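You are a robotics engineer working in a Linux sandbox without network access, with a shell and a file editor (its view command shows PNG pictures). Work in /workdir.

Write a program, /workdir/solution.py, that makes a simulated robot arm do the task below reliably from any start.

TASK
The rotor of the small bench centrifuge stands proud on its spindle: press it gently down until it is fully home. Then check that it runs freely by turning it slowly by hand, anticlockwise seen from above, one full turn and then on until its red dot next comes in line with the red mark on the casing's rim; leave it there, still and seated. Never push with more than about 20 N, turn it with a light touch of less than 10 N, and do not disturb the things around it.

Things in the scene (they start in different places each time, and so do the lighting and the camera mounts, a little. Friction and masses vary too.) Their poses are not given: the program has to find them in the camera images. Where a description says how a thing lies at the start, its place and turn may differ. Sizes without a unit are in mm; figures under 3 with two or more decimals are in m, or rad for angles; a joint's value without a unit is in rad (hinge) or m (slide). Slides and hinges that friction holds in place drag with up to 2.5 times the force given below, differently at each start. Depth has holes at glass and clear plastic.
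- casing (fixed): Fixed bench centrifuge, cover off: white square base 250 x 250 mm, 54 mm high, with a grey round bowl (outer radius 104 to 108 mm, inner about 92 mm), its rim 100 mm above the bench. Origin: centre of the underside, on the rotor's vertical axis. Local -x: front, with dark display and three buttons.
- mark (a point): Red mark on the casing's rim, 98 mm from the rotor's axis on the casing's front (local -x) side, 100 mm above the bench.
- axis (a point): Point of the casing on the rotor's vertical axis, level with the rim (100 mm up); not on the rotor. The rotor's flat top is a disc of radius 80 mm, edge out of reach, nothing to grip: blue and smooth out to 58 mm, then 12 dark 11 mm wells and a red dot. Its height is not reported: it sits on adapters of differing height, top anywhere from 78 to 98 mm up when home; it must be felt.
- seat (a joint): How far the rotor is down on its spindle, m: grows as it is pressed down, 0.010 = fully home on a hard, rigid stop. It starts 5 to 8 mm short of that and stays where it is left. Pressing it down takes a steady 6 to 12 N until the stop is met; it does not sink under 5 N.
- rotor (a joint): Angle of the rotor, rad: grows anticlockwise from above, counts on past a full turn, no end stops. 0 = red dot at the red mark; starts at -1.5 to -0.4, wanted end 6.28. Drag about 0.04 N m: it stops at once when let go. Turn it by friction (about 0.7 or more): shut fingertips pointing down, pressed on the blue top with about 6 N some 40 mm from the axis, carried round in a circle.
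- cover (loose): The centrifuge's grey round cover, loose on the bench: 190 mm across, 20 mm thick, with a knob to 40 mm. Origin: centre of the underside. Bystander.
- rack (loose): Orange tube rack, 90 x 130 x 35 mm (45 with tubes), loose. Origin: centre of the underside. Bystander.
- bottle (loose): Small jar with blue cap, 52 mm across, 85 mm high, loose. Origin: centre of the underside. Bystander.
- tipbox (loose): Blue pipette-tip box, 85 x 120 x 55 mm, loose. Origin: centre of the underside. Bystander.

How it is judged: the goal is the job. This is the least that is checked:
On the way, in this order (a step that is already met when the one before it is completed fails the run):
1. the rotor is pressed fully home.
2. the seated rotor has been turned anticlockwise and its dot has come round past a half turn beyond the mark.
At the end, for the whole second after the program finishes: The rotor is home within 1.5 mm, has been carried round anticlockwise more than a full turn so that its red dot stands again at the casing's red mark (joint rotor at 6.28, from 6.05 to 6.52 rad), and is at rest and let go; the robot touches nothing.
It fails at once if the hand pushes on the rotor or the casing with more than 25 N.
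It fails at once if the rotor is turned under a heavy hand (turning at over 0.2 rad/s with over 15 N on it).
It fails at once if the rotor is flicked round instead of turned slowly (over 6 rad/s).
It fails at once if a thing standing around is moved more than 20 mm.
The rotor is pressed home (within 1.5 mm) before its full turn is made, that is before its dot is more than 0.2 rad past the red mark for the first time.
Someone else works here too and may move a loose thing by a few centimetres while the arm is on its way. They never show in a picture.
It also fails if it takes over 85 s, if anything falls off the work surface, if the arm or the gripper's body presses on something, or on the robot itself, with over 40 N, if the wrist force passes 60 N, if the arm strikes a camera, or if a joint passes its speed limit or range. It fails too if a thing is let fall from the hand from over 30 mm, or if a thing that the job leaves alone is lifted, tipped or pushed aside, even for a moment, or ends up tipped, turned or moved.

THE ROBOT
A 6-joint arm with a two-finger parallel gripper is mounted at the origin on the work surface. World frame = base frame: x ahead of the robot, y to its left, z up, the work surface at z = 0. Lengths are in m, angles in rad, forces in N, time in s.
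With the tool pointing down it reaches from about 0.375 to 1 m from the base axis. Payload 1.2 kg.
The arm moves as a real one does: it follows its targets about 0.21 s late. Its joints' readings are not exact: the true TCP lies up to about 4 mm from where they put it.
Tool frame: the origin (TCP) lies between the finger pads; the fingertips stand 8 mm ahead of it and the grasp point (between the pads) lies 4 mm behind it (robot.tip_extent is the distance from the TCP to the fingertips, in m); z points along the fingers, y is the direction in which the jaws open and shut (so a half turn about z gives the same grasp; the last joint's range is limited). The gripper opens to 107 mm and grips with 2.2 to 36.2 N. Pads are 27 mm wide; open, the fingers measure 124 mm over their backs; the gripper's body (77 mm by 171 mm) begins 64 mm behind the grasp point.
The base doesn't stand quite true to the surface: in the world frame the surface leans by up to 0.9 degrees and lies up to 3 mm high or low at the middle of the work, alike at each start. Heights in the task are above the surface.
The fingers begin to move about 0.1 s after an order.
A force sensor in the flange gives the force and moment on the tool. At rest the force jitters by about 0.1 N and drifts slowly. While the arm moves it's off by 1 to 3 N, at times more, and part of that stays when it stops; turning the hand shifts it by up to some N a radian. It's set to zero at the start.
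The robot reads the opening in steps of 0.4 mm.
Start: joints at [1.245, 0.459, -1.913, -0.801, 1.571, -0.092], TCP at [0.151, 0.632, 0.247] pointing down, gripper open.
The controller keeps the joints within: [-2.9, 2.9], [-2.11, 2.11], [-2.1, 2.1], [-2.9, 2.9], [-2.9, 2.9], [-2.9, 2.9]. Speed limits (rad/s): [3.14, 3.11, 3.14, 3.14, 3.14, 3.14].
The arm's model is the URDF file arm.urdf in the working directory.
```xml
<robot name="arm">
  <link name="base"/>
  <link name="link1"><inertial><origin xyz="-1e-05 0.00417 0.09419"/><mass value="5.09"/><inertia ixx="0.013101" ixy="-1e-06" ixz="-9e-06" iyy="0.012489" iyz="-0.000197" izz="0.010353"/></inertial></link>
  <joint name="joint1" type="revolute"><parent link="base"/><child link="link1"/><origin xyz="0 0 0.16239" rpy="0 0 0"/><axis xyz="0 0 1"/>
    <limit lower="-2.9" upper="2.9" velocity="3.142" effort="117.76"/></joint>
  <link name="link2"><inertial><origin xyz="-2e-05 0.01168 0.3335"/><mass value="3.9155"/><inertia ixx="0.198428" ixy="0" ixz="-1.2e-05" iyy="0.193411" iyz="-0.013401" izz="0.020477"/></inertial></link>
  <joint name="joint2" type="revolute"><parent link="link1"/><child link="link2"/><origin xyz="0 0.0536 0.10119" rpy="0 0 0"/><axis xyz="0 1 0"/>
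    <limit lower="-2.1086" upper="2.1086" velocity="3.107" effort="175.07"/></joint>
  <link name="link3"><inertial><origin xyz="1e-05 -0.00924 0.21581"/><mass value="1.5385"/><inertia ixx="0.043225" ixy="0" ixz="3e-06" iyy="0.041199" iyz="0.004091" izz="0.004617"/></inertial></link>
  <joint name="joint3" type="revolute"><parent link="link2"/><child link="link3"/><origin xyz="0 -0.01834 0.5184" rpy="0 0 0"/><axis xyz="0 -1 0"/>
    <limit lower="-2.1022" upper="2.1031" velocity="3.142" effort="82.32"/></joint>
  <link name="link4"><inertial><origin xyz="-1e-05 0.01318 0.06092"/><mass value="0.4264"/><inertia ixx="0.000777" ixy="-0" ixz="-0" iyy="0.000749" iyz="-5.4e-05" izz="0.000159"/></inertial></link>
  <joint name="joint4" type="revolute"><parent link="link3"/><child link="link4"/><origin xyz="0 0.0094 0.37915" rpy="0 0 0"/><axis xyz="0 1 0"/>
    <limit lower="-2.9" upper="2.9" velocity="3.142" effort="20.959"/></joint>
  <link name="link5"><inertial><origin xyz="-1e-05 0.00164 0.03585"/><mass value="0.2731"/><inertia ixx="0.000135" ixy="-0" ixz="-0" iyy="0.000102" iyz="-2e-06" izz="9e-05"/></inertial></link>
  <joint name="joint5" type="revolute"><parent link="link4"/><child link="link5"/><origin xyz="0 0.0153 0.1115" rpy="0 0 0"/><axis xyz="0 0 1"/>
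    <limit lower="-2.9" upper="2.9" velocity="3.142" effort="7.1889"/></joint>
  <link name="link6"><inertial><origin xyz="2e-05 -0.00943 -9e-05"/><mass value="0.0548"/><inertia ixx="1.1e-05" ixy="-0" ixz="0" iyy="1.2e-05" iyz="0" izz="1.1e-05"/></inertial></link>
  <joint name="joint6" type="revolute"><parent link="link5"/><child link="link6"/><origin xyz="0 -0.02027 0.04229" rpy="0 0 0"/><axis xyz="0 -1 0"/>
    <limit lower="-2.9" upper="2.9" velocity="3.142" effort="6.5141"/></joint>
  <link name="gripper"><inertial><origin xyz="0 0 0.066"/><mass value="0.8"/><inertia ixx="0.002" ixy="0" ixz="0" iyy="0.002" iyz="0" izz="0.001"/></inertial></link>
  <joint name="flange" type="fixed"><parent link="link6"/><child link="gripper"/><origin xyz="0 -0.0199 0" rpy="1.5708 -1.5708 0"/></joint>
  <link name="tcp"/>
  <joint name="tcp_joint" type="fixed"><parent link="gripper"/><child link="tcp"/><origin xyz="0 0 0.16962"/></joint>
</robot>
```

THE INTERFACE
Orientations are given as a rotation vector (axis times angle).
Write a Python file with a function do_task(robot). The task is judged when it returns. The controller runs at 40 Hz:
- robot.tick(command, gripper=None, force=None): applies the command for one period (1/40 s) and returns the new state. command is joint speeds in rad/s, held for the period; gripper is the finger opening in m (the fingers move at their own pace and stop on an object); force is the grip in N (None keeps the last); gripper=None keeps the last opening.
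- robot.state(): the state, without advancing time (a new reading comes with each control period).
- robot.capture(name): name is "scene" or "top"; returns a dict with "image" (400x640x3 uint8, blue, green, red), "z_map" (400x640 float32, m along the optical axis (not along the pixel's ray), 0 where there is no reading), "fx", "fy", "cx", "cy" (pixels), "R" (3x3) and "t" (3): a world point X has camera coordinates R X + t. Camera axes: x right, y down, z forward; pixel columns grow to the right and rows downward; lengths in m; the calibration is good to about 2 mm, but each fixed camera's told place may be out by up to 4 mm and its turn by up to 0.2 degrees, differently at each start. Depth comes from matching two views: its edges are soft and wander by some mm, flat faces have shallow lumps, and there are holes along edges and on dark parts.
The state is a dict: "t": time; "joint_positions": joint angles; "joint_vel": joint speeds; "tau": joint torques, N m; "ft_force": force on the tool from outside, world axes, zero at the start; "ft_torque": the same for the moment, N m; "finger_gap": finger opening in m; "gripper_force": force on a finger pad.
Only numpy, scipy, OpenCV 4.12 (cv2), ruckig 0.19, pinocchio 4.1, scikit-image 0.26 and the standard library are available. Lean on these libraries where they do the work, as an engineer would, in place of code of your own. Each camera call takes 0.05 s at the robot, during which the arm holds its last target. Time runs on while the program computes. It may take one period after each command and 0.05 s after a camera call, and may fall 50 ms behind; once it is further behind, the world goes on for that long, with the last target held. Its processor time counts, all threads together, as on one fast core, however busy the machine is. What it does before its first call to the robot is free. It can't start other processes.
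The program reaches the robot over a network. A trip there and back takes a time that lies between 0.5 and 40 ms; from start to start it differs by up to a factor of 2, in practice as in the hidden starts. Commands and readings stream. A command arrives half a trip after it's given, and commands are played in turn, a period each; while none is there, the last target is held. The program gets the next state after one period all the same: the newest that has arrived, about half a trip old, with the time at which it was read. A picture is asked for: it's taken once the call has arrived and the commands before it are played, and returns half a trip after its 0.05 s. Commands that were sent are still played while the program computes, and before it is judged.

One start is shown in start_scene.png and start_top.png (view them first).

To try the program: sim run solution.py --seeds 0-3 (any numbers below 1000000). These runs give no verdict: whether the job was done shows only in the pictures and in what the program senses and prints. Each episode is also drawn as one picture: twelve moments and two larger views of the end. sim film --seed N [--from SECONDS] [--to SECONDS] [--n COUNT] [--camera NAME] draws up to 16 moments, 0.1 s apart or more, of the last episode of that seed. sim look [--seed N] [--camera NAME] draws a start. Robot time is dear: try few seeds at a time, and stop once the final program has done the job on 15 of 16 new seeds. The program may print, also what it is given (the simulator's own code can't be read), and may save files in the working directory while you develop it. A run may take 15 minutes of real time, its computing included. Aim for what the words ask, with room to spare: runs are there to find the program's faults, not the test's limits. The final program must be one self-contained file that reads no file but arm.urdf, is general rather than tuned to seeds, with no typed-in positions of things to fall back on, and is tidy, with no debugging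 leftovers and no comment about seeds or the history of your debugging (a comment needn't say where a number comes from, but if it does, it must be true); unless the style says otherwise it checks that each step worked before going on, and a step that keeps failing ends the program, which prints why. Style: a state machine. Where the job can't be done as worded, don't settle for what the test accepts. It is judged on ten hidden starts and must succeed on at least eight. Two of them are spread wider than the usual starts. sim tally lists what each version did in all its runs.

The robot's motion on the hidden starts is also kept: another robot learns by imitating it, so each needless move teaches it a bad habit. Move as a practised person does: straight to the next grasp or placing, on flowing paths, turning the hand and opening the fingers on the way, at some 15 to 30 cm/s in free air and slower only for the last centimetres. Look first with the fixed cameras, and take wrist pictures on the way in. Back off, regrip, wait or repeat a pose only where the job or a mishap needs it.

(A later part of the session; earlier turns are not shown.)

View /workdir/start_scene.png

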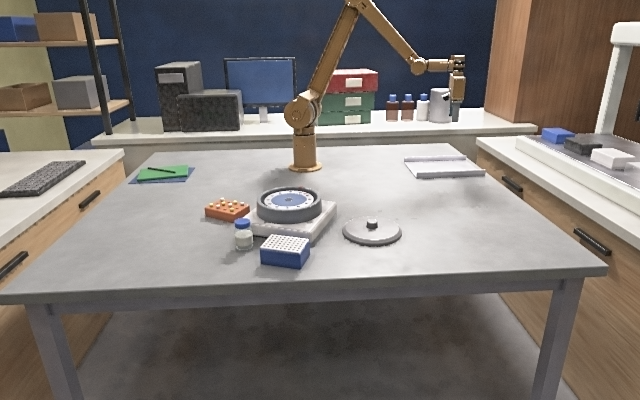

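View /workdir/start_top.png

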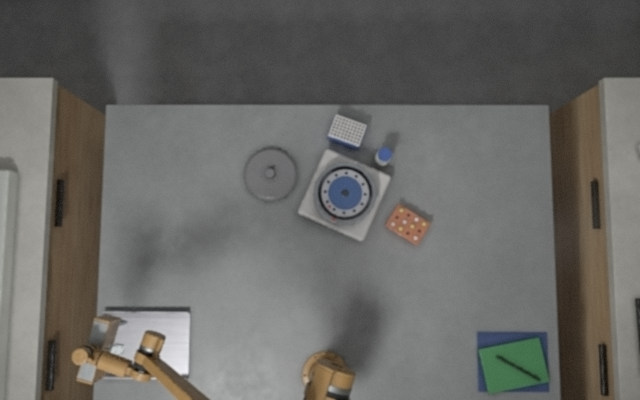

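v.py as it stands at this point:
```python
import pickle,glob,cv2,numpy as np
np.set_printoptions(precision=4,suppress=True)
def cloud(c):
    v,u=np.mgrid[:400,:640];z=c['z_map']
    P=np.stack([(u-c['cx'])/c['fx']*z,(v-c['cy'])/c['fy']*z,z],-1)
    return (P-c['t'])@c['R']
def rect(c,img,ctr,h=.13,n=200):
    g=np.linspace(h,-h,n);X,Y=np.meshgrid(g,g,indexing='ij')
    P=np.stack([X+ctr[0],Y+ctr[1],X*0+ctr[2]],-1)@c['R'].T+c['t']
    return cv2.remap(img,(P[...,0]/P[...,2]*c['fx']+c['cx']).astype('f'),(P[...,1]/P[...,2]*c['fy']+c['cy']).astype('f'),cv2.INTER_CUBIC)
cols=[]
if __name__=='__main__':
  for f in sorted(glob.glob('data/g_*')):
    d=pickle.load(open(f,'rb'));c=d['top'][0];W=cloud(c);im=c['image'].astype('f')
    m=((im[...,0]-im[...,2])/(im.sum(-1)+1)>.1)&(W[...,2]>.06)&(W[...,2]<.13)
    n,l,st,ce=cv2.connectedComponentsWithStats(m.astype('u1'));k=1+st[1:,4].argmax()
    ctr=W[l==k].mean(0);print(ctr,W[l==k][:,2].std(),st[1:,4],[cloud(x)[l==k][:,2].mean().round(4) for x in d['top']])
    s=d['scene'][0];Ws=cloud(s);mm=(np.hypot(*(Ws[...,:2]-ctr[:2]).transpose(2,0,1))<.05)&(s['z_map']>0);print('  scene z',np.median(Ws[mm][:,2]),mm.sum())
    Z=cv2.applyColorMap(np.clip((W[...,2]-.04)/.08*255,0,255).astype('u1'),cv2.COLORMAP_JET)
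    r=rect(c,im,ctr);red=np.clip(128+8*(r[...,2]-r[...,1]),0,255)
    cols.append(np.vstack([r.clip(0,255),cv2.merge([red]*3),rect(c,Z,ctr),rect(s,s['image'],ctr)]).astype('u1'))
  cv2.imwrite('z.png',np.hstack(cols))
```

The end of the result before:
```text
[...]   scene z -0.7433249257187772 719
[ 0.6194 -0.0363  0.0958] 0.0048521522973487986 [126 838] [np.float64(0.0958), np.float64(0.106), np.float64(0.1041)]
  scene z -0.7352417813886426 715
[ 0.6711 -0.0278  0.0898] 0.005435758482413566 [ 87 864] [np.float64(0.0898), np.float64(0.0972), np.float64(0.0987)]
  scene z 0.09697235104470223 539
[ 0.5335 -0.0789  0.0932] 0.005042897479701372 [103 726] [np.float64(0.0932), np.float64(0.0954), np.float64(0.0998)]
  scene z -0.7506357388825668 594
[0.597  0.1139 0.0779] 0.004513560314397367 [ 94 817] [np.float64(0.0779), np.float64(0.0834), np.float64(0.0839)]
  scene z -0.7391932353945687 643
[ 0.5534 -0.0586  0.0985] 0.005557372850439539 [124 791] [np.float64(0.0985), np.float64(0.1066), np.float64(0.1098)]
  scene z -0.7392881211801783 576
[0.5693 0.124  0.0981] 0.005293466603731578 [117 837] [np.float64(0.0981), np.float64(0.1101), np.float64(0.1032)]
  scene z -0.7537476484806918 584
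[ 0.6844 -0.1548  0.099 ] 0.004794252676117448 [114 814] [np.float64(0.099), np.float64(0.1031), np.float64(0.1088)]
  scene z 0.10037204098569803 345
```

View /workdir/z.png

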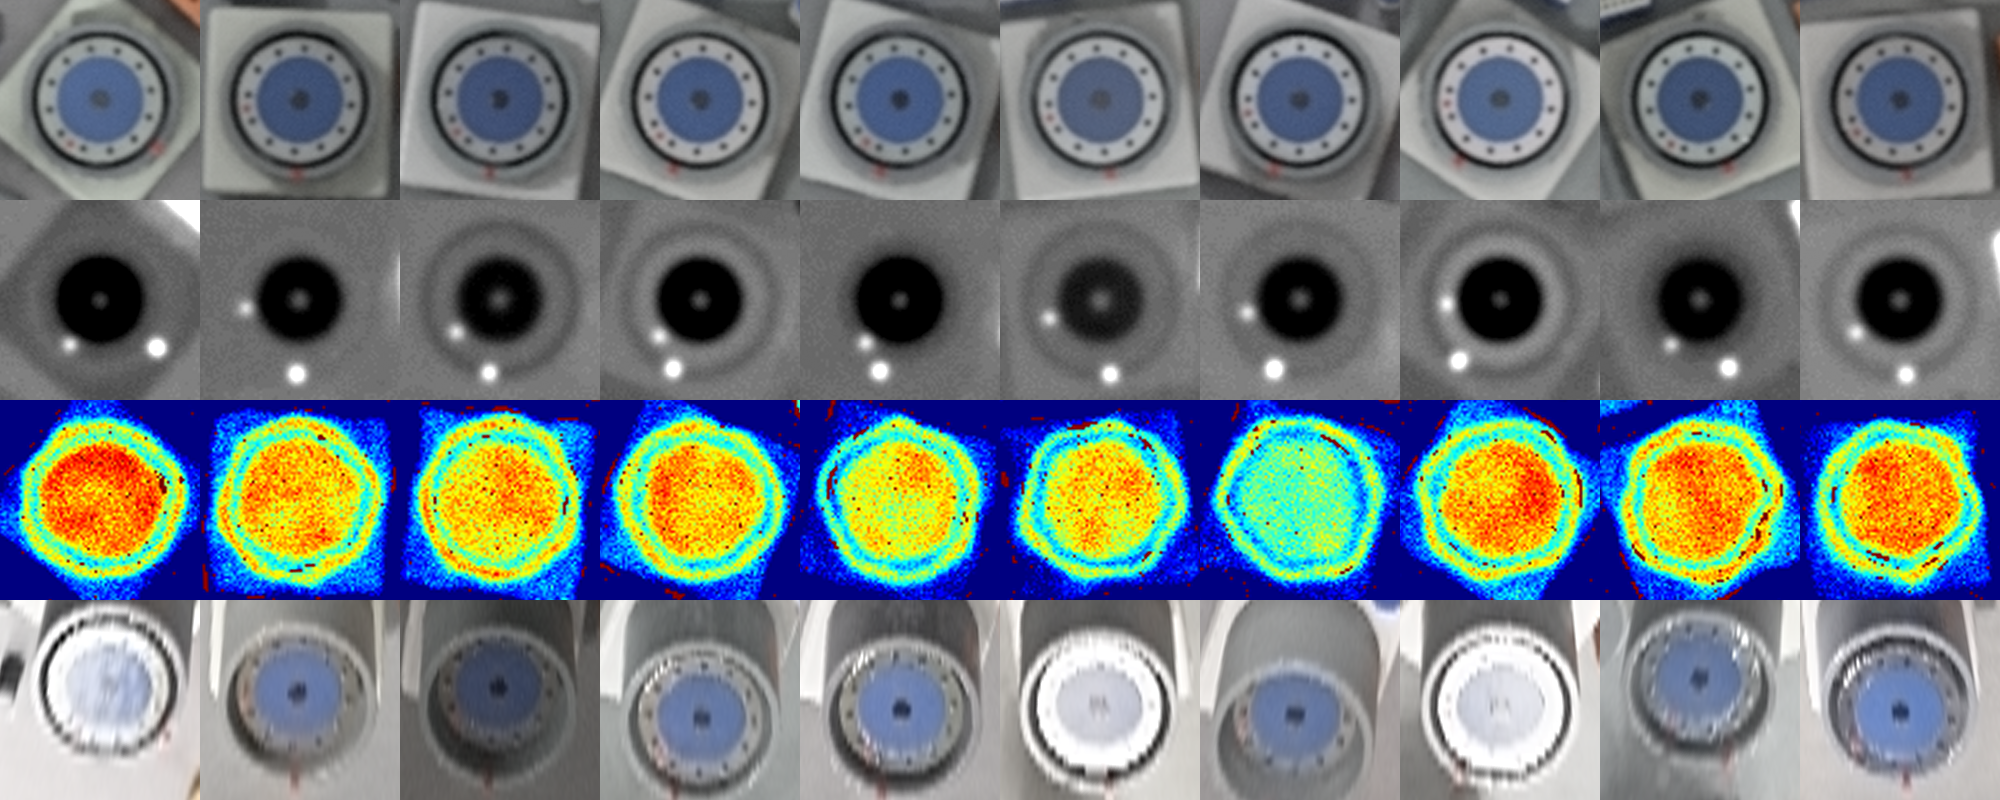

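```bash
cd /workdir; cat > core.py <<'E'
import cv2, numpy as np, pinocchio as pin, pickle, time
from ruckig import InputParameter, Ruckig, Trajectory
cv2.setNumThreads(1)
DT=1/40
def project(pic,P):
    c=P@pic['R'].T+pic['t']
    return (c[...,0]/c[...,2]*pic['fx']+pic['cx']).astype('f'),(c[...,1]/c[...,2]*pic['fy']+pic['cy']).astype('f')
def cloud(c):
    v,u=np.mgrid[:400,:640];z=c['z_map']
    P=np.stack([(u-c['cx'])/c['fx']*z,(v-c['cy'])/c['fy']*z,z],-1)
    return (P-c['t'])@c['R']
def locate(c):
    W=cloud(c);im=c['image'].astype('f')
    m=((im[...,0]-im[...,2])/(im.sum(-1)+1)>.1)&(W[...,2]>.06)&(W[...,2]<.13)
    n,l,st,ce=cv2.connectedComponentsWithStats(m.astype('u1'));k=1+st[1:,4].argmax()
    return W[l==k].mean(0)
class Arm:
    def __init__(s,robot):
        s.r=robot;s.m=pin.buildModelFromUrdf('arm.urdf');s.d=s.m.createData();s.f=s.m.getFrameId('tcp')
        s.s=robot.state();s.q=s.s['joint_positions'].copy();s.log=[];s.tag=''
    def fk(s,q):
        pin.framesForwardKinematics(s.m,s.d,q);return s.d.oMf[s.f].copy()
    def ik(s,p,yaw):
        c,n=np.cos(yaw),np.sin(yaw);R=np.array([[c,n,0],[n,-c,0],[0,0,-1.]]);q=s.q.copy()
        for _ in range(3):
            T=s.fk(q);J=pin.computeFrameJacobian(s.m,s.d,q,s.f,pin.LOCAL_WORLD_ALIGNED)
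            q+=np.linalg.solve(J,np.r_[p-T.translation,pin.log3(R@T.rotation.T)])
        return q
    def go(s,p,yaw,g=None):
        q=s.ik(p,yaw);s.s=s.r.tick((q-s.q)/DT,gripper=g);s.q=q;s.p=np.array(p);s.yaw=yaw
        s.log.append(dict(s.s,tag=s.tag,pc=np.array(p),yaw=yaw,qc=q,pm=s.fk(s.s['joint_positions']).translation.copy()))
        return s.s['ft_force']
E
cat core.py > exp1.py; cat >> exp1.py <<'E'
def sm(u): return u**3*(10-15*u+6*u*u)
def do_task(robot):
    a=Arm(robot);c=locate(robot.capture('top'));pics=[]
    T=a.fk(a.q);p0=T.translation;y0=np.arctan2(T.rotation[1,0],T.rotation[0,0]);print(c,y0,T.rotation)
    az=np.arctan2(c[1],c[0]);az0=np.arctan2(p0[1],p0[0])
    P=lambda th,z:np.array([c[0]+.04*np.cos(th),c[1]+.04*np.sin(th),z])
    p1=P(az,.14);y1=y0+az-az0-2.6
    a.tag='go'
    for u in np.linspace(0,1,140):
        s=sm(u);r=np.hypot(*p0[:2])*(1-s)+np.hypot(*p1[:2])*s;t=az0+(az-az0)*s
        a.go([r*np.cos(t),r*np.sin(t),p0[2]+(p1[2]-p0[2])*s],y0+(y1-y0)*s,0.)
    a.tag='rest'
    for _ in range(20):a.go(p1,y1)
    a.tag='spin'
    for u in np.linspace(0,1,280):a.go(P(az+2*np.pi*sm(u),.14),y1+5.2*sm(u))
    a.tag='rest'
    for _ in range(20):a.go(a.p,a.yaw)
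    a.tag='circ';y1=a.yaw
    for i,u in enumerate(np.linspace(0,1,240)):
        a.go(P(az+2*np.pi*u,.14),y1)
        if i%30==0:pics.append((a.s,robot.capture('top'),robot.capture('scene')))
    a.tag='rest'
    for _ in range(20):f0=a.go(a.p,a.yaw)
    a.tag='down'
    while a.go(a.p-[0,0,.012*DT],a.yaw)[2]-f0[2]<3.5 and a.p[2]>.07:pass
    a.tag='press'
    while a.go(a.p-[0,0,.002*DT],a.yaw)[2]-f0[2]<14 and a.p[2]>.07:pass
    a.tag='hold'
    for _ in range(30):a.go(a.p,a.yaw)
    a.tag='ease'
    while a.go(a.p+[0,0,.001*DT],a.yaw)[2]-f0[2]>1:pass
    for _ in range(20):a.go(a.p+[0,0,.01*DT],a.yaw)
    pickle.dump((c,a.log,pics),open('data/e1.pkl','wb'))
E
sim run exp1.py --seeds 1; python3 -c "import matplotlib; print('mpl')"
```

```text
seed 1: ran (27.36 s, 0.05 s of it while the program computed)
  peaks (forces smoothed over 0.04 s; joint_speed as a share of its limit): {'wrist_N': 0.32, 'joint_speed': 0.48}
  printed:
    [0.4754422  0.17189341 0.1009497 ] 1.3369958489986218 [[ 2.31676223e-01  9.72792930e-01 -2.05689963e-04]
     [ 9.72792761e-01 -2.31676305e-01 -5.77345309e-04]
     [-6.09290926e-04 -6.63365269e-05 -9.99999812e-01]]
seed 1 drawn, picture: /workdir/pics/film_11_1.png
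1 run
Traceback (most recent call last):
  File "<string>", line 1, in <module>
    import matplotlib; print('mpl')
    ^^^^^^^^^^^^^^^^^
ModuleNotFoundError: No module named 'matplotlib'
```

```bash
cd /workdir; cat > p.py <<'E'
import pickle,numpy as np,cv2,sys
from v import rect
np.set_printoptions(precision=4,suppress=True,linewidth=200)
c,L,pics=pickle.load(open('data/e1.pkl','rb'))
for i,l in enumerate(L):
    if i%12==0 or (l['tag'] in('down','press') and i%4==0):print(l['tag'],round(l['t'],3),l['pc'],(l['pm']-l['pc'])*1e3,l['ft_force'].round(2),l['ft_torque'].round(3),l['joint_positions'][5].round(2),round(l['finger_gap'],4))
cv2.imwrite('z.png',np.vstack([np.hstack([rect(p[k],p[k]['image'],c,.16,240) for p in pics]) for k in(1,2)]))
E
python3 p.py
```

View /workdir/pics/film_11_1.png

View /workdir/z.png

```text
go 0.075 [0.1506 0.6322 0.2464] [0.0016 0.0035 0.0075] [ 0.15  0.04 -0.07] [ 0.013 -0.     0.007] -0.09 0.1068
go 0.375 [0.1539 0.6308 0.2458] [-3.1275  1.6269  0.8283] [-0.42  0.25 -0.53] [0.007 0.014 0.008] -0.09 0.0686
go 0.675 [0.1738 0.622  0.2422] [-14.5472   6.7692   2.8919] [-1.14  0.63 -0.65] [0.012 0.026 0.002] -0.05 0.0063
go 0.975 [0.2163 0.6003 0.2343] [-29.5987  15.7746   6.1509] [ 0.04 -0.05 -0.13] [ 0.021  0.017 -0.001] 0.07 0.0004
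go 1.275 [0.2777 0.5612 0.2221] [-41.7261  28.0623   9.8079] [-1.52  1.39  1.26] [0.011 0.031 0.011] 0.29 0.0004
go 1.575 [0.3467 0.503  0.2067] [-46.022   41.1657  11.9208] [-4.13  2.08 -1.74] [0.02  0.006 0.   ] 0.62 0.0004
go 1.875 [0.4103 0.4298 0.1896] [-41.41    51.0447  12.8674] [-4.77  2.97  2.94] [-0.018 -0.006 -0.03 ] 1.01 0.0004
go 2.175 [0.4587 0.3515 0.173 ] [-17.9303  63.6168  23.1388] [-2.93  5.73 -0.81] [-0.001  0.029 -0.064] 1.42 0.0004
go 2.475 [0.4891 0.2806 0.1587] [19.3431 68.9097 38.6377] [-5.37  4.88 -1.04] [-0.023  0.048 -0.085] 1.8 0.0004
go 2.775 [0.5047 0.2274 0.1482] [52.5324 59.9348 49.4881] [-5.58  6.06  1.69] [-0.023  0.09  -0.112] 2.12 0.0004
go 3.075 [0.5112 0.1967 0.1422] [75.2827 43.6537 55.1063] [-4.26  5.81 -0.96] [-0.011  0.118 -0.135] 2.34 0.0004
go 3.375 [0.513  0.1861 0.1401] [86.9968 28.7533 56.6882] [-3.6   6.59 -0.44] [-0.026  0.126 -0.125] 2.45 0.0004
rest 3.675 [0.5131 0.1855 0.14  ] [90.1754 22.6752 55.8776] [-3.52  6.84 -0.41] [ 0.005  0.139 -0.105] 2.49 0.0004
rest 3.975 [0.5131 0.1855 0.14  ] [90.4813 22.0551 55.731 ] [-3.58  7.5  -0.38] [ 0.01   0.137 -0.117] 2.49 0.0004
spin 4.275 [0.513  0.1855 0.14  ] [90.5568 21.8386 55.68  ] [-3.54  7.5  -0.62] [ 0.019  0.139 -0.124] 2.49 0.0004
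spin 4.575 [0.5128 0.1863 0.14  ] [90.8287 21.1112 55.6708] [-2.98  7.21 -0.27] [ 0.004  0.146 -0.116] 2.49 0.0004
spin 4.875 [0.5119 0.1884 0.14  ] [91.3031 20.2364 55.682 ] [-2.76  6.52  0.58] [ 0.003  0.129 -0.109] 2.46 0.0004
spin 5.175 [0.5098 0.1924 0.14  ] [92.1985 19.8815 55.7586] [-3.55  5.86  0.19] [ 0.     0.127 -0.104] 2.4 0.0004
spin 5.475 [0.5057 0.1981 0.14  ] [94.561  19.9616 56.0657] [-3.72  5.83 -0.46] [-0.016  0.134 -0.113] 2.3 0.0004
spin 5.775 [0.4985 0.2046 0.14  ] [99.6618 21.6013 57.7086] [-4.4   6.27 -0.73] [-0.028  0.131 -0.111] 2.15 0.0004
spin 6.075 [0.4875 0.21   0.14  ] [108.9775  25.9683  62.3179] [-4.43  4.2   0.65] [-0.041  0.152 -0.099] 1.95 0.0004
spin 6.375 [0.473  0.2118 0.14  ] [123.252   33.8818  70.3948] [-6.74  5.13 -1.32] [-0.025  0.167 -0.112] 1.7 0.0004
spin 6.675 [0.4569 0.2073 0.14  ] [141.7772  44.8888  82.2465] [-7.    2.62 -1.3 ] [-0.036  0.192 -0.088] 1.39 0.0004
spin 6.975 [0.443  0.1954 0.14  ] [161.5415  56.9202  96.6447] [-7.39  3.53 -1.11] [-0.035  0.217 -0.038] 1.02 0.0004
spin 7.275 [0.4358 0.1773 0.14  ] [178.6623  63.7602 110.4761] [-5.37  0.08 -2.25] [-0.047  0.225 -0.026] 0.61 0.0004
spin 7.575 [0.4381 0.1575 0.14  ] [187.7716  61.8617 119.5918] [-5.75  0.16 -1.15] [-0.074  0.233 -0.006] 0.17 0.0004
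spin 7.875 [0.4497 0.1413 0.14  ] [186.3547  51.7611 122.1551] [-3.9   0.56 -1.05] [-0.067  0.25   0.022] -0.29 0.0004
spin 8.175 [0.4671 0.1328 0.14  ] [183.2535  39.5826 125.6426] [-2.64 -0.55  0.21] [-0.046  0.229  0.006] -0.74 0.0004
spin 8.475 [0.4853 0.1331 0.14  ] [181.7926  29.9172 129.5171] [-0.6   0.5  -1.11] [-0.036  0.228  0.002] -1.16 0.0004
spin 8.775 [0.5001 0.1404 0.14  ] [182.3875  24.3373 133.6769] [-0.17  0.53  0.44] [-0.035  0.243  0.027] -1.52 0.0004
spin 9.075 [0.5097 0.1512 0.14  ] [183.8854  23.9969 137.1483] [-0.37  0.96  0.34] [-0.029  0.242 -0.003] -1.84 0.0004
spin 9.375 [0.5143 0.1624 0.14  ] [185.3316  27.1056 139.5717] [-0.54  1.3   0.71] [-0.028  0.251 -0.013] -2.11 0.0004
spin 9.675 [0.5154 0.1718 0.14  ] [186.1531  31.6614 141.0083] [1.04 3.43 0.41] [-0.015  0.255 -0.036] -2.33 0.0004
spin 9.975 [0.5149 0.1785 0.14  ] [186.2581  36.2226 141.7261] [-0.33  4.11  0.49] [-0.011  0.255 -0.042] -2.49 0.0004
spin 10.275 [0.5139 0.1827 0.14  ] [185.8777  39.9761 142.0153] [0.3  3.27 1.45] [-0.019  0.267 -0.047] -2.6 0.0004
spin 10.575 [0.5133 0.1848 0.14  ] [185.6555  42.5934 142.2774] [-0.13  4.62  0.36] [-0.019  0.253 -0.068] -2.67 0.0004
spin 10.875 [0.5131 0.1855 0.14  ] [185.3378  44.0874 142.3351] [0.18 4.9  1.11] [-0.027  0.253 -0.065] -2.7 0.0004
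rest 11.175 [0.5131 0.1855 0.14  ] [185.1926  44.6094 142.3484] [0.11 4.76 0.76] [-0.02   0.263 -0.066] -2.71 0.0004
rest 11.475 [0.5131 0.1855 0.14  ] [185.1789  44.6682 142.3494] [0.   4.41 0.71] [-0.018  0.245 -0.058] -2.71 0.0004
circ 11.875 [0.5094 0.193  0.14  ] [188.1768  39.137  142.3516] [-0.43  4.26  1.19] [-0.027  0.242 -0.058] -2.71 0.0004
circ 12.175 [0.5012 0.2025 0.14  ] [190.1101  42.8828 140.9623] [-0.41  5.1   0.85] [-0.031  0.247 -0.071] -2.69 0.0004
circ 12.575 [0.4904 0.209  0.14  ] [188.3028  51.4359 140.2188] [-0.12  5.37  1.69] [ 0.005  0.268 -0.055] -2.66 0.0004
circ 12.875 [0.4781 0.2118 0.14  ] [192.2447  54.2094 138.6949] [0.43 4.84 0.86] [-0.023  0.257 -0.075] -2.65 0.0004
circ 13.175 [0.4656 0.2107 0.14  ] [193.2179  58.9605 136.3643] [-0.11  5.63  1.59] [-0.022  0.256 -0.063] -2.64 0.0004
circ 13.575 [0.4541 0.2057 0.14  ] [192.8207  62.333  133.2653] [-0.06  4.77  1.1 ] [-0.039  0.247 -0.064] -2.64 0.0004
circ 13.875 [0.4446 0.1974 0.14  ] [193.7118  64.464  130.4479] [0.5  5.39 1.06] [-0.005  0.245 -0.079] -2.65 0.0004
circ 14.283 [0.4382 0.1866 0.14  ] [192.4536  59.5097 126.8153] [-1.12  5.32  1.29] [-0.029  0.269 -0.069] -2.66 0.0004
circ 14.583 [0.4355 0.1743 0.14  ] [193.2451  60.816  125.1005] [-0.53  6.41  0.86] [-0.01   0.277 -0.078] -2.68 0.0004
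circ 14.883 [0.4367 0.1618 0.14  ] [192.599   56.4731 123.6602] [-0.09  5.51  1.86] [-0.007  0.271 -0.068] -2.7 0.0004
circ 15.283 [0.4418 0.1503 0.14  ] [191.7949  49.1623 123.0829] [-0.84  6.43  0.46] [ 0.022  0.265 -0.066] -2.73 0.0004
circ 15.583 [0.4501 0.1409 0.14  ] [189.9164  44.0312 124.4856] [-1.31  4.93  0.2 ] [-0.003  0.267 -0.052] -2.76 0.0004
circ 15.983 [0.461  0.1346 0.14  ] [191.4651  34.8534 126.045 ] [-0.79  5.    0.98] [-0.013  0.255 -0.071] -2.78 0.0004
circ 16.283 [0.4733 0.132  0.14  ] [187.2617  32.159  127.9027] [-0.67  5.96  0.37] [ 0.007  0.264 -0.074] -2.79 0.0004
circ 16.583 [0.4858 0.1333 0.14  ] [185.9246  28.1086 130.6476] [-0.99  5.16  0.63] [-0.008  0.258 -0.06 ] -2.8 0.0004
circ 16.983 [0.4973 0.1384 0.14  ] [186.1722  25.3831 133.893 ] [-1.52  4.54  1.61] [ 0.014  0.285 -0.05 ] -2.8 0.0004
circ 17.283 [0.5066 0.1468 0.14  ] [185.1069  24.8135 136.5291] [-0.15  4.25  0.81] [-0.007  0.268 -0.065] -2.79 0.0004
circ 17.683 [0.5128 0.1577 0.14  ] [186.7349  29.8689 139.5283] [-0.94  4.99  0.7 ] [-0.001  0.257 -0.062] -2.77 0.0004
circ 17.983 [0.5154 0.17   0.14  ] [186.3497  28.642  140.923 ] [-0.99  4.67  0.51] [-0.022  0.284 -0.048] -2.75 0.0004
circ 18.283 [0.514  0.1825 0.14  ] [187.4024  32.4281 141.922 ] [0.04 5.3  1.45] [-0.006  0.262 -0.061] -2.73 0.0004
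rest 18.583 [0.5131 0.1855 0.14  ] [185.5688  43.0027 142.3246] [-0.26  4.87  0.55] [-0.02   0.248 -0.065] -2.71 0.0004
down 18.883 [0.5131 0.1855 0.1397] [185.2481  44.4204 142.6624] [0.2  4.26 0.85] [-0.018  0.263 -0.055] -2.71 0.0004
down 18.983 [0.5131 0.1855 0.1385] [185.2337  44.4957 143.759 ] [0.03 4.27 0.96] [-0.034  0.249 -0.041] -2.71 0.0004
down 19.083 [0.5131 0.1855 0.1373] [185.3891  44.6067 144.279 ] [-0.03  4.04  0.94] [-0.034  0.274 -0.052] -2.71 0.0004
down 19.183 [0.5131 0.1855 0.1361] [185.8279  44.7654 144.3855] [-0.86  4.42  1.4 ] [-0.018  0.251 -0.064] -2.71 0.0004
down 19.283 [0.5131 0.1855 0.1349] [186.0159  44.844  143.9329] [0.47 4.84 0.77] [-0.022  0.256 -0.061] -2.71 0.0004
down 19.383 [0.5131 0.1855 0.1337] [186.1173  44.8916 143.3624] [0.35 4.9  1.1 ] [-0.019  0.254 -0.057] -2.71 0.0004
down 19.483 [0.5131 0.1855 0.1325] [186.2899  44.946  142.9016] [-0.39  4.13  1.19] [-0.018  0.253 -0.058] -2.71 0.0004
down 19.583 [0.5131 0.1855 0.1313] [186.4896  44.9994 142.4722] [-0.36  4.59  1.3 ] [ 0.003  0.264 -0.056] -2.71 0.0004
down 19.683 [0.5131 0.1855 0.1301] [186.7013  45.0516 142.0372] [-1.57  4.64  1.59] [-0.025  0.277 -0.053] -2.71 0.0004
down 19.783 [0.5131 0.1855 0.1289] [186.92    45.1079 141.598 ] [-0.18  4.06  1.61] [-0.027  0.257 -0.054] -2.71 0.0004
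down 19.883 [0.5131 0.1855 0.1277] [187.1428  45.1635 141.1559] [-0.23  4.65  1.14] [-0.026  0.258 -0.064] -2.71 0.0004
down 19.983 [0.5131 0.1855 0.1265] [187.3676  45.2149 140.7104] [-0.91  5.12  1.51] [-0.006  0.27  -0.055] -2.71 0.0004
down 20.083 [0.5131 0.1855 0.1253] [187.5921  45.2704 140.2655] [-1.16  5.06  1.35] [-0.008  0.269 -0.043] -2.71 0.0004
down 20.183 [0.5131 0.1855 0.1241] [187.8148  45.3239 139.8196] [-0.45  5.01  1.67] [-0.004  0.256 -0.06 ] -2.71 0.0004
down 20.283 [0.5131 0.1855 0.1229] [188.0387  45.3768 139.3788] [-0.68  5.21  1.15] [-0.014  0.271 -0.063] -2.71 0.0004
down 20.383 [0.5131 0.1855 0.1217] [188.2577  45.4305 138.9305] [0.4  5.18 1.54] [-0.002  0.264 -0.057] -2.71 0.0004
down 20.483 [0.5131 0.1855 0.1205] [188.4783  45.4845 138.4881] [-0.13  4.79  0.89] [-0.012  0.271 -0.062] -2.71 0.0004
down 20.583 [0.5131 0.1855 0.1193] [188.6948  45.5383 138.0429] [-0.37  4.23  1.71] [-0.026  0.27  -0.063] -2.71 0.0004
down 20.683 [0.5131 0.1855 0.1181] [188.9113  45.5894 137.5974] [-0.77  4.38  2.22] [-0.006  0.275 -0.041] -2.71 0.0004
down 20.783 [0.5131 0.1855 0.1169] [189.1238  45.6401 137.1526] [-0.51  4.31  1.84] [-0.005  0.255 -0.052] -2.71 0.0004
down 20.883 [0.5131 0.1855 0.1157] [189.3379  45.6905 136.7084] [-0.91  4.37  0.87] [-0.027  0.274 -0.071] -2.71 0.0004
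down 20.983 [0.5131 0.1855 0.1145] [189.5468  45.7418 136.2605] [-0.08  5.01  1.55] [-0.009  0.255 -0.064] -2.71 0.0004
down 21.083 [0.5131 0.1855 0.1133] [189.7554  45.7936 135.8162] [-0.49  4.46  1.34] [-0.005  0.278 -0.053] -2.71 0.0004
down 21.183 [0.5131 0.1855 0.1121] [189.9622  45.8417 135.3698] [0.06 4.79 0.6 ] [-0.014  0.259 -0.055] -2.71 0.0004
down 21.283 [0.5131 0.1855 0.1109] [190.1678  45.893  134.9279] [-0.11  5.47  1.  ] [-0.016  0.274 -0.069] -2.71 0.0004
down 21.383 [0.5131 0.1855 0.1097] [190.3701  45.9391 134.4805] [-0.51  4.68  1.57] [-0.006  0.281 -0.073] -2.71 0.0004
down 21.483 [0.5131 0.1855 0.1085] [190.5724  45.9914 134.035 ] [-0.7   5.32  1.26] [ 0.001  0.268 -0.055] -2.71 0.0004
down 21.583 [0.5131 0.1855 0.1073] [190.7697  46.039  133.5907] [-0.05  5.    1.52] [-0.006  0.262 -0.068] -2.71 0.0004
down 21.683 [0.5131 0.1855 0.1061] [190.9695  46.0862 133.1465] [-0.18  4.98  2.01] [-0.015  0.281 -0.053] -2.71 0.0004
down 21.783 [0.5131 0.1855 0.1049] [191.163   46.1346 132.6983] [0.27 5.37 1.36] [-0.006  0.247 -0.082] -2.71 0.0004
down 21.883 [0.5131 0.1855 0.1037] [191.3593  46.1788 132.2543] [-0.62  5.07  1.61] [-0.006  0.278 -0.061] -2.71 0.0004
down 21.983 [0.5131 0.1855 0.1025] [191.5512  46.2236 131.8096] [-0.96  4.63  0.9 ] [-0.022  0.262 -0.046] -2.71 0.0004
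down 22.083 [0.5131 0.1855 0.1013] [191.7415  46.2687 131.3632] [0.06 5.17 1.37] [-0.002  0.265 -0.056] -2.71 0.0004
down 22.183 [0.5131 0.1855 0.1001] [191.9296  46.3169 130.9189] [-0.37  5.57  1.46] [ 0.     0.293 -0.049] -2.71 0.0004
down 22.283 [0.5131 0.1855 0.0989] [192.1171  46.3632 130.4776] [-0.03  4.79  2.05] [-0.011  0.274 -0.057] -2.71 0.0004
down 22.383 [0.5131 0.1855 0.0977] [192.3018  46.4059 130.0314] [-0.34  4.9   1.74] [-0.     0.281 -0.074] -2.71 0.0004
down 22.483 [0.5131 0.1855 0.0965] [192.4833  46.4523 129.5861] [-0.17  4.81  1.72] [ 0.004  0.27  -0.061] -2.71 0.0004
down 22.583 [0.5131 0.1855 0.0953] [192.664   46.4949 129.141 ] [0.02 5.66 2.11] [-0.002  0.263 -0.053] -2.71 0.0004
down 22.683 [0.5131 0.1855 0.0941] [192.844   46.5395 128.7013] [-0.13  4.96  1.91] [-0.001  0.273 -0.062] -2.71 0.0004
down 22.783 [0.5131 0.1855 0.0929] [193.0233  46.5791 128.2568] [0.   5.13 2.02] [-0.006  0.258 -0.055] -2.71 0.0004
down 22.883 [0.5131 0.1855 0.0917] [193.1976  46.6242 127.8125] [-0.02  5.7   1.81] [ 0.001  0.286 -0.064] -2.71 0.0004
down 22.983 [0.5131 0.1855 0.0905] [193.372   46.6659 127.3677] [-0.22  5.11  2.02] [ 0.003  0.276 -0.051] -2.71 0.0004
down 23.083 [0.5131 0.1855 0.0893] [193.5451  46.7071 126.9279] [-0.27  6.22  1.46] [ 0.01   0.265 -0.063] -2.71 0.0004
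down 23.183 [0.5131 0.1855 0.0881] [193.7152  46.7474 126.4838] [-0.1   5.33  1.5 ] [-0.013  0.265 -0.064] -2.71 0.0004
down 23.283 [0.5131 0.1855 0.0869] [193.8817  46.7895 126.041 ] [-0.53  5.53  2.05] [-0.021  0.27  -0.067] -2.71 0.0004
down 23.383 [0.5131 0.1855 0.0857] [194.0499  46.8315 125.6007] [-0.24  5.08  1.77] [-0.008  0.275 -0.063] -2.71 0.0004
down 23.483 [0.5131 0.1855 0.0845] [194.2149  46.869  125.159 ] [-0.47  5.08  1.62] [-0.01   0.268 -0.053] -2.71 0.0004
down 23.583 [0.5131 0.1855 0.0833] [194.3791  46.9068 124.7214] [-0.85  5.56  1.58] [ 0.004  0.263 -0.066] -2.71 0.0004
down 23.683 [0.5131 0.1855 0.0821] [194.5399  46.9467 124.2781] [-0.12  5.41  1.11] [-0.009  0.272 -0.066] -2.71 0.0004
down 23.783 [0.5131 0.1855 0.0809] [194.7014  46.9843 123.8385] [0.02 4.98 1.56] [-0.003  0.267 -0.05 ] -2.71 0.0004
down 23.883 [0.5131 0.1855 0.0797] [194.8584  47.0228 123.3992] [-0.27  5.36  1.19] [-0.019  0.258 -0.064] -2.71 0.0004
down 23.983 [0.5131 0.1855 0.0785] [195.0145  47.0626 122.961 ] [-0.11  6.13  1.55] [-0.012  0.266 -0.06 ] -2.71 0.0004
down 24.083 [0.5131 0.1855 0.0773] [195.169   47.1008 122.522 ] [-0.57  4.7   0.88] [-0.021  0.269 -0.046] -2.71 0.0004
down 24.183 [0.5131 0.1855 0.0761] [195.3211  47.1347 122.0825] [-0.68  5.25  2.37] [-0.005  0.269 -0.057] -2.71 0.0004
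down 24.283 [0.5131 0.1855 0.0749] [195.4721  47.1717 121.6468] [-0.19  4.98  1.76] [-0.009  0.268 -0.072] -2.71 0.0004
down 24.383 [0.5131 0.1855 0.0737] [195.6228  47.2079 121.21  ] [-0.57  5.45  0.98] [ 0.001  0.267 -0.082] -2.71 0.0004
down 24.483 [0.5131 0.1855 0.0725] [195.7696  47.2451 120.7719] [0.22 5.37 1.12] [-0.016  0.268 -0.064] -2.71 0.0004
down 24.583 [0.5131 0.1855 0.0713] [195.9158  47.279  120.3383] [0.   5.36 1.06] [-0.005  0.264 -0.063] -2.71 0.0004
down 24.683 [0.5131 0.1855 0.0701] [196.0598  47.3138 119.9032] [-0.1   5.57  1.62] [ 0.001  0.268 -0.059] -2.71 0.0004
hold 24.883 [0.5131 0.1855 0.0698] [196.2589  47.361  117.2046] [-0.06  4.64  1.62] [-0.02   0.273 -0.062] -2.71 0.0004
hold 25.183 [0.5131 0.1855 0.0698] [196.3962  47.3928 116.6401] [0.01 5.23 1.4 ] [-0.03   0.269 -0.068] -2.71 0.0004
hold 25.483 [0.5131 0.1855 0.0698] [196.3936  47.3941 116.5252] [0.01 5.07 1.29] [-0.003  0.259 -0.06 ] -2.71 0.0004
ease 25.783 [0.5131 0.1855 0.0725] [196.185   47.3419 113.8293] [-0.09  5.27  1.32] [-0.007  0.282 -0.053] -2.71 0.0004
```

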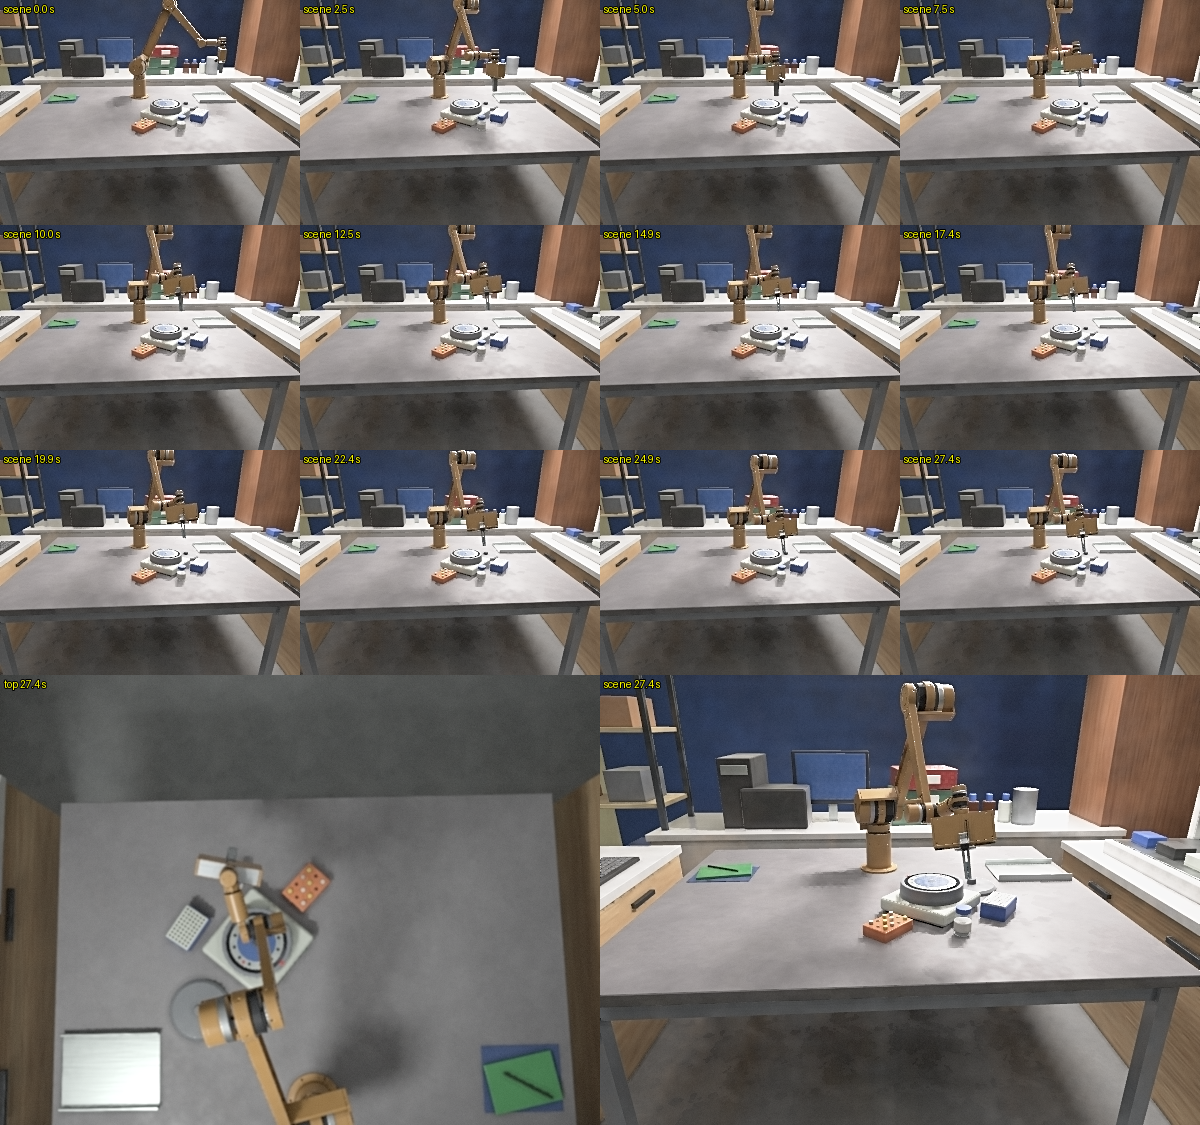

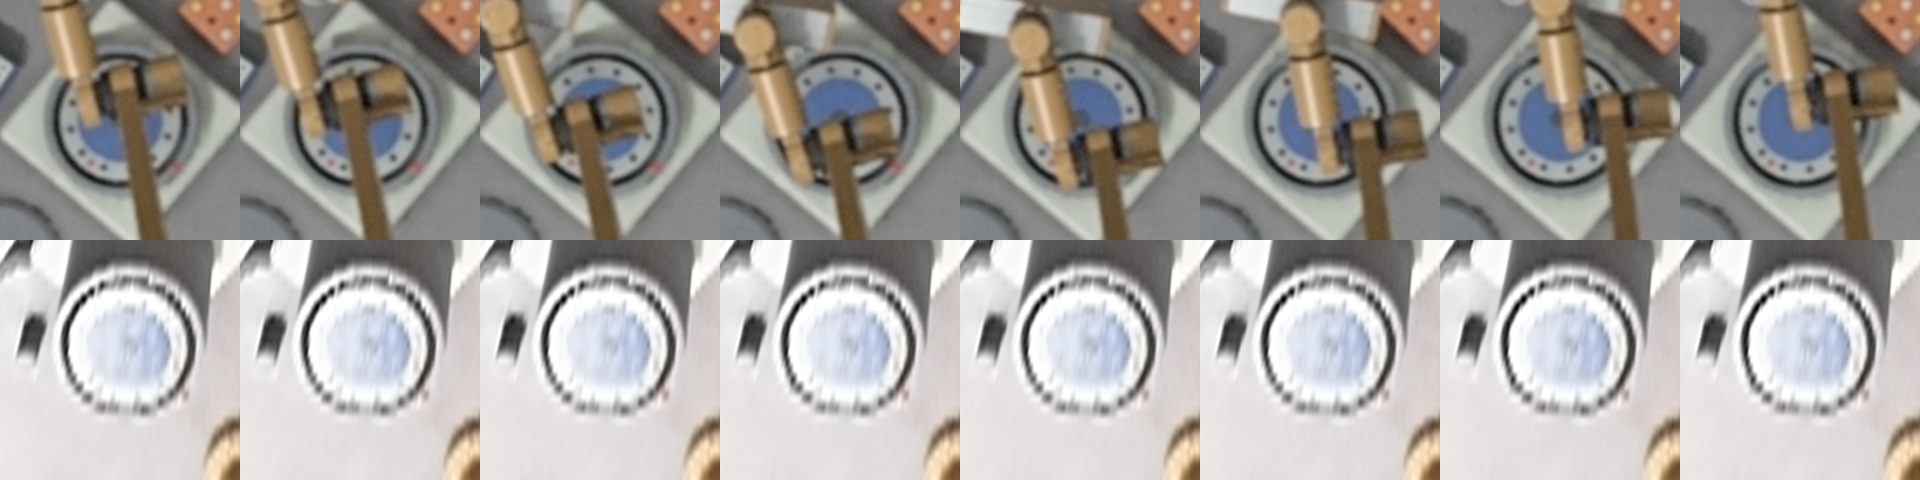

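```bash
cd /workdir; cat > k.py <<'E'
from core import *
np.set_printoptions(precision=3,suppress=True,linewidth=200)
class R:
    def state(s):return {'joint_positions':np.array([1.245,0.459,-1.913,-0.801,1.571,-0.092])}
a=Arm(R())
for name,q0 in(('out',[0,.5,-1.9,-.8,1.571,0]),('in',[0,.7,-1.5,2.5,-1.571,0])):
  for z in (.09,.14):
    for r in np.arange(.36,.86,.03):
        a.q=np.array(q0,float);T=a.fk(a.q);y=np.arctan2(T.rotation[1,0],T.rotation[0,0])
        for u in np.linspace(0,1,30):a.q=a.ik(T.translation*(1-u)+u*np.array([r,0,z]),y)
        print(name,z,round(r,2),a.q,round(y,2))
c,L,p=pickle.load(open('data/e1.pkl','rb'))
for l in L[40:140:10]:print(l['qc'],l['joint_positions'])
E
python3 k.py
```

```text
out 0.09 0.36 [-0.167  0.728 -2.802 -1.959  1.571 -0.167] -0.0
out 0.09 0.39 [-0.154  0.679 -2.713 -1.821  1.571 -0.154] -0.0
out 0.09 0.42 [-0.143  0.653 -2.629 -1.712  1.571 -0.143] -0.0
out 0.09 0.45 [-0.134  0.643 -2.548 -1.62   1.571 -0.134] -0.0
out 0.09 0.48 [-0.125  0.642 -2.468 -1.539  1.571 -0.125] -0.0
out 0.09 0.51 [-0.118  0.648 -2.389 -1.466  1.571 -0.118] -0.0
out 0.09 0.54 [-0.111  0.659 -2.309 -1.398  1.571 -0.111] -0.0
out 0.09 0.57 [-0.105  0.675 -2.229 -1.334  1.571 -0.105] -0.0
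out 0.09 0.6 [-0.1    0.694 -2.149 -1.272  1.571 -0.1  ] -0.0
out 0.09 0.63 [-0.095  0.716 -2.067 -1.212  1.571 -0.095] -0.0
out 0.09 0.66 [-0.091  0.74  -1.984 -1.153  1.571 -0.091] -0.0
out 0.09 0.69 [-0.087  0.767 -1.898 -1.095  1.571 -0.087] -0.0
out 0.09 0.72 [-0.083  0.796 -1.811 -1.036  1.571 -0.083] -0.0
out 0.09 0.75 [-0.08   0.828 -1.72  -0.978  1.571 -0.08 ] -0.0
out 0.09 0.78 [-0.077  0.862 -1.627 -0.918  1.571 -0.077] -0.0
out 0.09 0.81 [-0.074  0.899 -1.529 -0.857  1.571 -0.074] -0.0
out 0.09 0.84 [-0.071  0.938 -1.426 -0.793  1.571 -0.071] -0.0
out 0.14 0.36 [-0.167  0.461 -2.758 -1.649  1.571 -0.167] -0.0
out 0.14 0.39 [-0.154  0.456 -2.677 -1.563  1.571 -0.154] -0.0
out 0.14 0.42 [-0.143  0.462 -2.598 -1.489  1.571 -0.143] -0.0
out 0.14 0.45 [-0.134  0.474 -2.52  -1.424  1.571 -0.134] -0.0
out 0.14 0.48 [-0.125  0.491 -2.443 -1.363  1.571 -0.125] -0.0
out 0.14 0.51 [-0.118  0.511 -2.366 -1.306  1.571 -0.118] -0.0
out 0.14 0.54 [-0.111  0.534 -2.288 -1.252  1.571 -0.111] -0.0
out 0.14 0.57 [-0.105  0.559 -2.21  -1.198  1.571 -0.105] -0.0
out 0.14 0.6 [-0.1    0.587 -2.13  -1.146  1.571 -0.1  ] -0.0
out 0.14 0.63 [-0.095  0.616 -2.049 -1.094  1.571 -0.095] -0.0
out 0.14 0.66 [-0.091  0.647 -1.967 -1.043  1.571 -0.091] -0.0
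out 0.14 0.69 [-0.087  0.679 -1.882 -0.99   1.571 -0.087] -0.0
out 0.14 0.72 [-0.083  0.714 -1.795 -0.938  1.571 -0.083] -0.0
out 0.14 0.75 [-0.08   0.75  -1.705 -0.884  1.571 -0.08 ] -0.0
out 0.14 0.78 [-0.077  0.788 -1.611 -0.828  1.571 -0.077] -0.0
out 0.14 0.81 [-0.074  0.829 -1.513 -0.771  1.571 -0.074] -0.0
out 0.14 0.84 [-0.071  0.872 -1.41  -0.711  1.571 -0.071] -0.0
in 0.09 0.36 [-0.167  0.745 -1.969  1.999 -1.571 -0.167] 3.14
in 0.09 0.39 [-0.154  0.772 -1.882  2.058 -1.571 -0.154] 3.14
in 0.09 0.42 [-0.143  0.802 -1.794  2.116 -1.571 -0.143] 3.14
in 0.09 0.45 [-0.134  0.835 -1.702  2.176 -1.571 -0.134] 3.14
in 0.09 0.48 [-0.125  0.869 -1.607  2.236 -1.571 -0.125] 3.14
in 0.09 0.51 [-0.118  0.907 -1.508  2.298 -1.571 -0.118] 3.14
in 0.09 0.54 [-0.111  0.947 -1.403  2.362 -1.571 -0.111] 3.14
in 0.09 0.57 [-0.105  0.991 -1.292  2.429 -1.571 -0.105] 3.14
in 0.09 0.6 [-0.1    1.039 -1.172  2.501 -1.571 -0.1  ] 3.14
in 0.09 0.63 [-0.095  1.093 -1.041  2.579 -1.571 -0.095] 3.14
in 0.09 0.66 [-0.091  1.154 -0.893  2.666 -1.571 -0.091] 3.14
in 0.09 0.69 [-0.087  1.227 -0.717  2.768 -1.571 -0.087] 3.14
in 0.09 0.72 [-0.083  1.326 -0.484  2.903 -1.571 -0.083] 3.14
in 0.09 0.75 [-0.08   0.685 -0.98   3.047 -1.571 -0.08 ] 3.14
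in 0.09 0.78 [-0.077  1.623  0.216  3.306 -1.571 -0.077] 3.14
in 0.09 0.81 [-0.074  1.517 -0.053  3.142 -1.571 -0.074] 3.14
in 0.09 0.84 [-113.098  -19.439   31.835   34.012  -11.007 -135.089] 3.14
in 0.14 0.36 [-0.167  0.652 -1.952  2.108 -1.571 -0.167] 3.14
in 0.14 0.39 [-0.154  0.686 -1.866  2.161 -1.571 -0.154] 3.14
in 0.14 0.42 [-0.143  0.721 -1.778  2.214 -1.571 -0.143] 3.14
in 0.14 0.45 [-0.134  0.757 -1.686  2.269 -1.571 -0.134] 3.14
in 0.14 0.48 [-0.125  0.796 -1.591  2.325 -1.571 -0.125] 3.14
in 0.14 0.51 [-0.118  0.837 -1.492  2.383 -1.571 -0.118] 3.14
in 0.14 0.54 [-0.111  0.881 -1.387  2.444 -1.571 -0.111] 3.14
in 0.14 0.57 [-0.105  0.928 -1.276  2.508 -1.571 -0.105] 3.14
in 0.14 0.6 [-0.1    0.98  -1.155  2.577 -1.571 -0.1  ] 3.14
in 0.14 0.63 [-0.095  1.036 -1.023  2.653 -1.571 -0.095] 3.14
in 0.14 0.66 [-0.091  1.101 -0.872  2.739 -1.571 -0.091] 3.14
in 0.14 0.69 [-0.087  1.178 -0.693  2.841 -1.571 -0.087] 3.14
in 0.14 0.72 [-0.083  1.283 -0.449  2.98  -1.571 -0.083] 3.14
in 0.14 0.75 [-0.08   1.347 -0.304  3.062 -1.571 -0.08 ] 3.14
in 0.14 0.78 [-0.077  0.215 -2.991  1.506 -1.571 -0.077] 3.14
in 0.14 0.81 [ -0.074  -4.816 -12.541  -3.012  -1.571  -0.074] 3.14
in 0.14 0.84 [-0.071  1.271 -0.554  2.887 -1.571 -0.071] 3.14
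[ 1.097  0.461 -1.97  -0.86   1.571  0.288] [ 1.159  0.458 -1.946 -0.836  1.571  0.13 ]
[ 0.993  0.464 -2.009 -0.902  1.571  0.555] [ 1.077  0.46  -1.977 -0.869  1.571  0.34 ]
[ 0.869  0.47  -2.055 -0.954  1.571  0.873] [ 0.969  0.463 -2.017 -0.913  1.571  0.616]
[ 0.735  0.479 -2.103 -1.011  1.571  1.217] [ 0.844  0.47  -2.063 -0.965  1.571  0.937]
[ 0.601  0.491 -2.15  -1.07   1.571  1.56 ] [ 0.71   0.48  -2.097 -1.023  1.571  1.28 ]
[ 0.478  0.504 -2.193 -1.126  1.571  1.873] [ 0.578  0.491 -2.101 -1.081  1.571  1.616]
[ 0.377  0.517 -2.227 -1.174  1.571  2.133] [ 0.46   0.505 -2.102 -1.135  1.571  1.918]
[ 0.302  0.528 -2.252 -1.209  1.571  2.323] [ 0.363  0.517 -2.102 -1.18   1.571  2.164]
[ 0.258  0.535 -2.267 -1.231  1.571  2.437] [ 0.294  0.528 -2.102 -1.213  1.571  2.34 ]
[ 0.239  0.538 -2.273 -1.24   1.571  2.484] [ 0.254  0.534 -2.102 -1.233  1.571  2.442]
```

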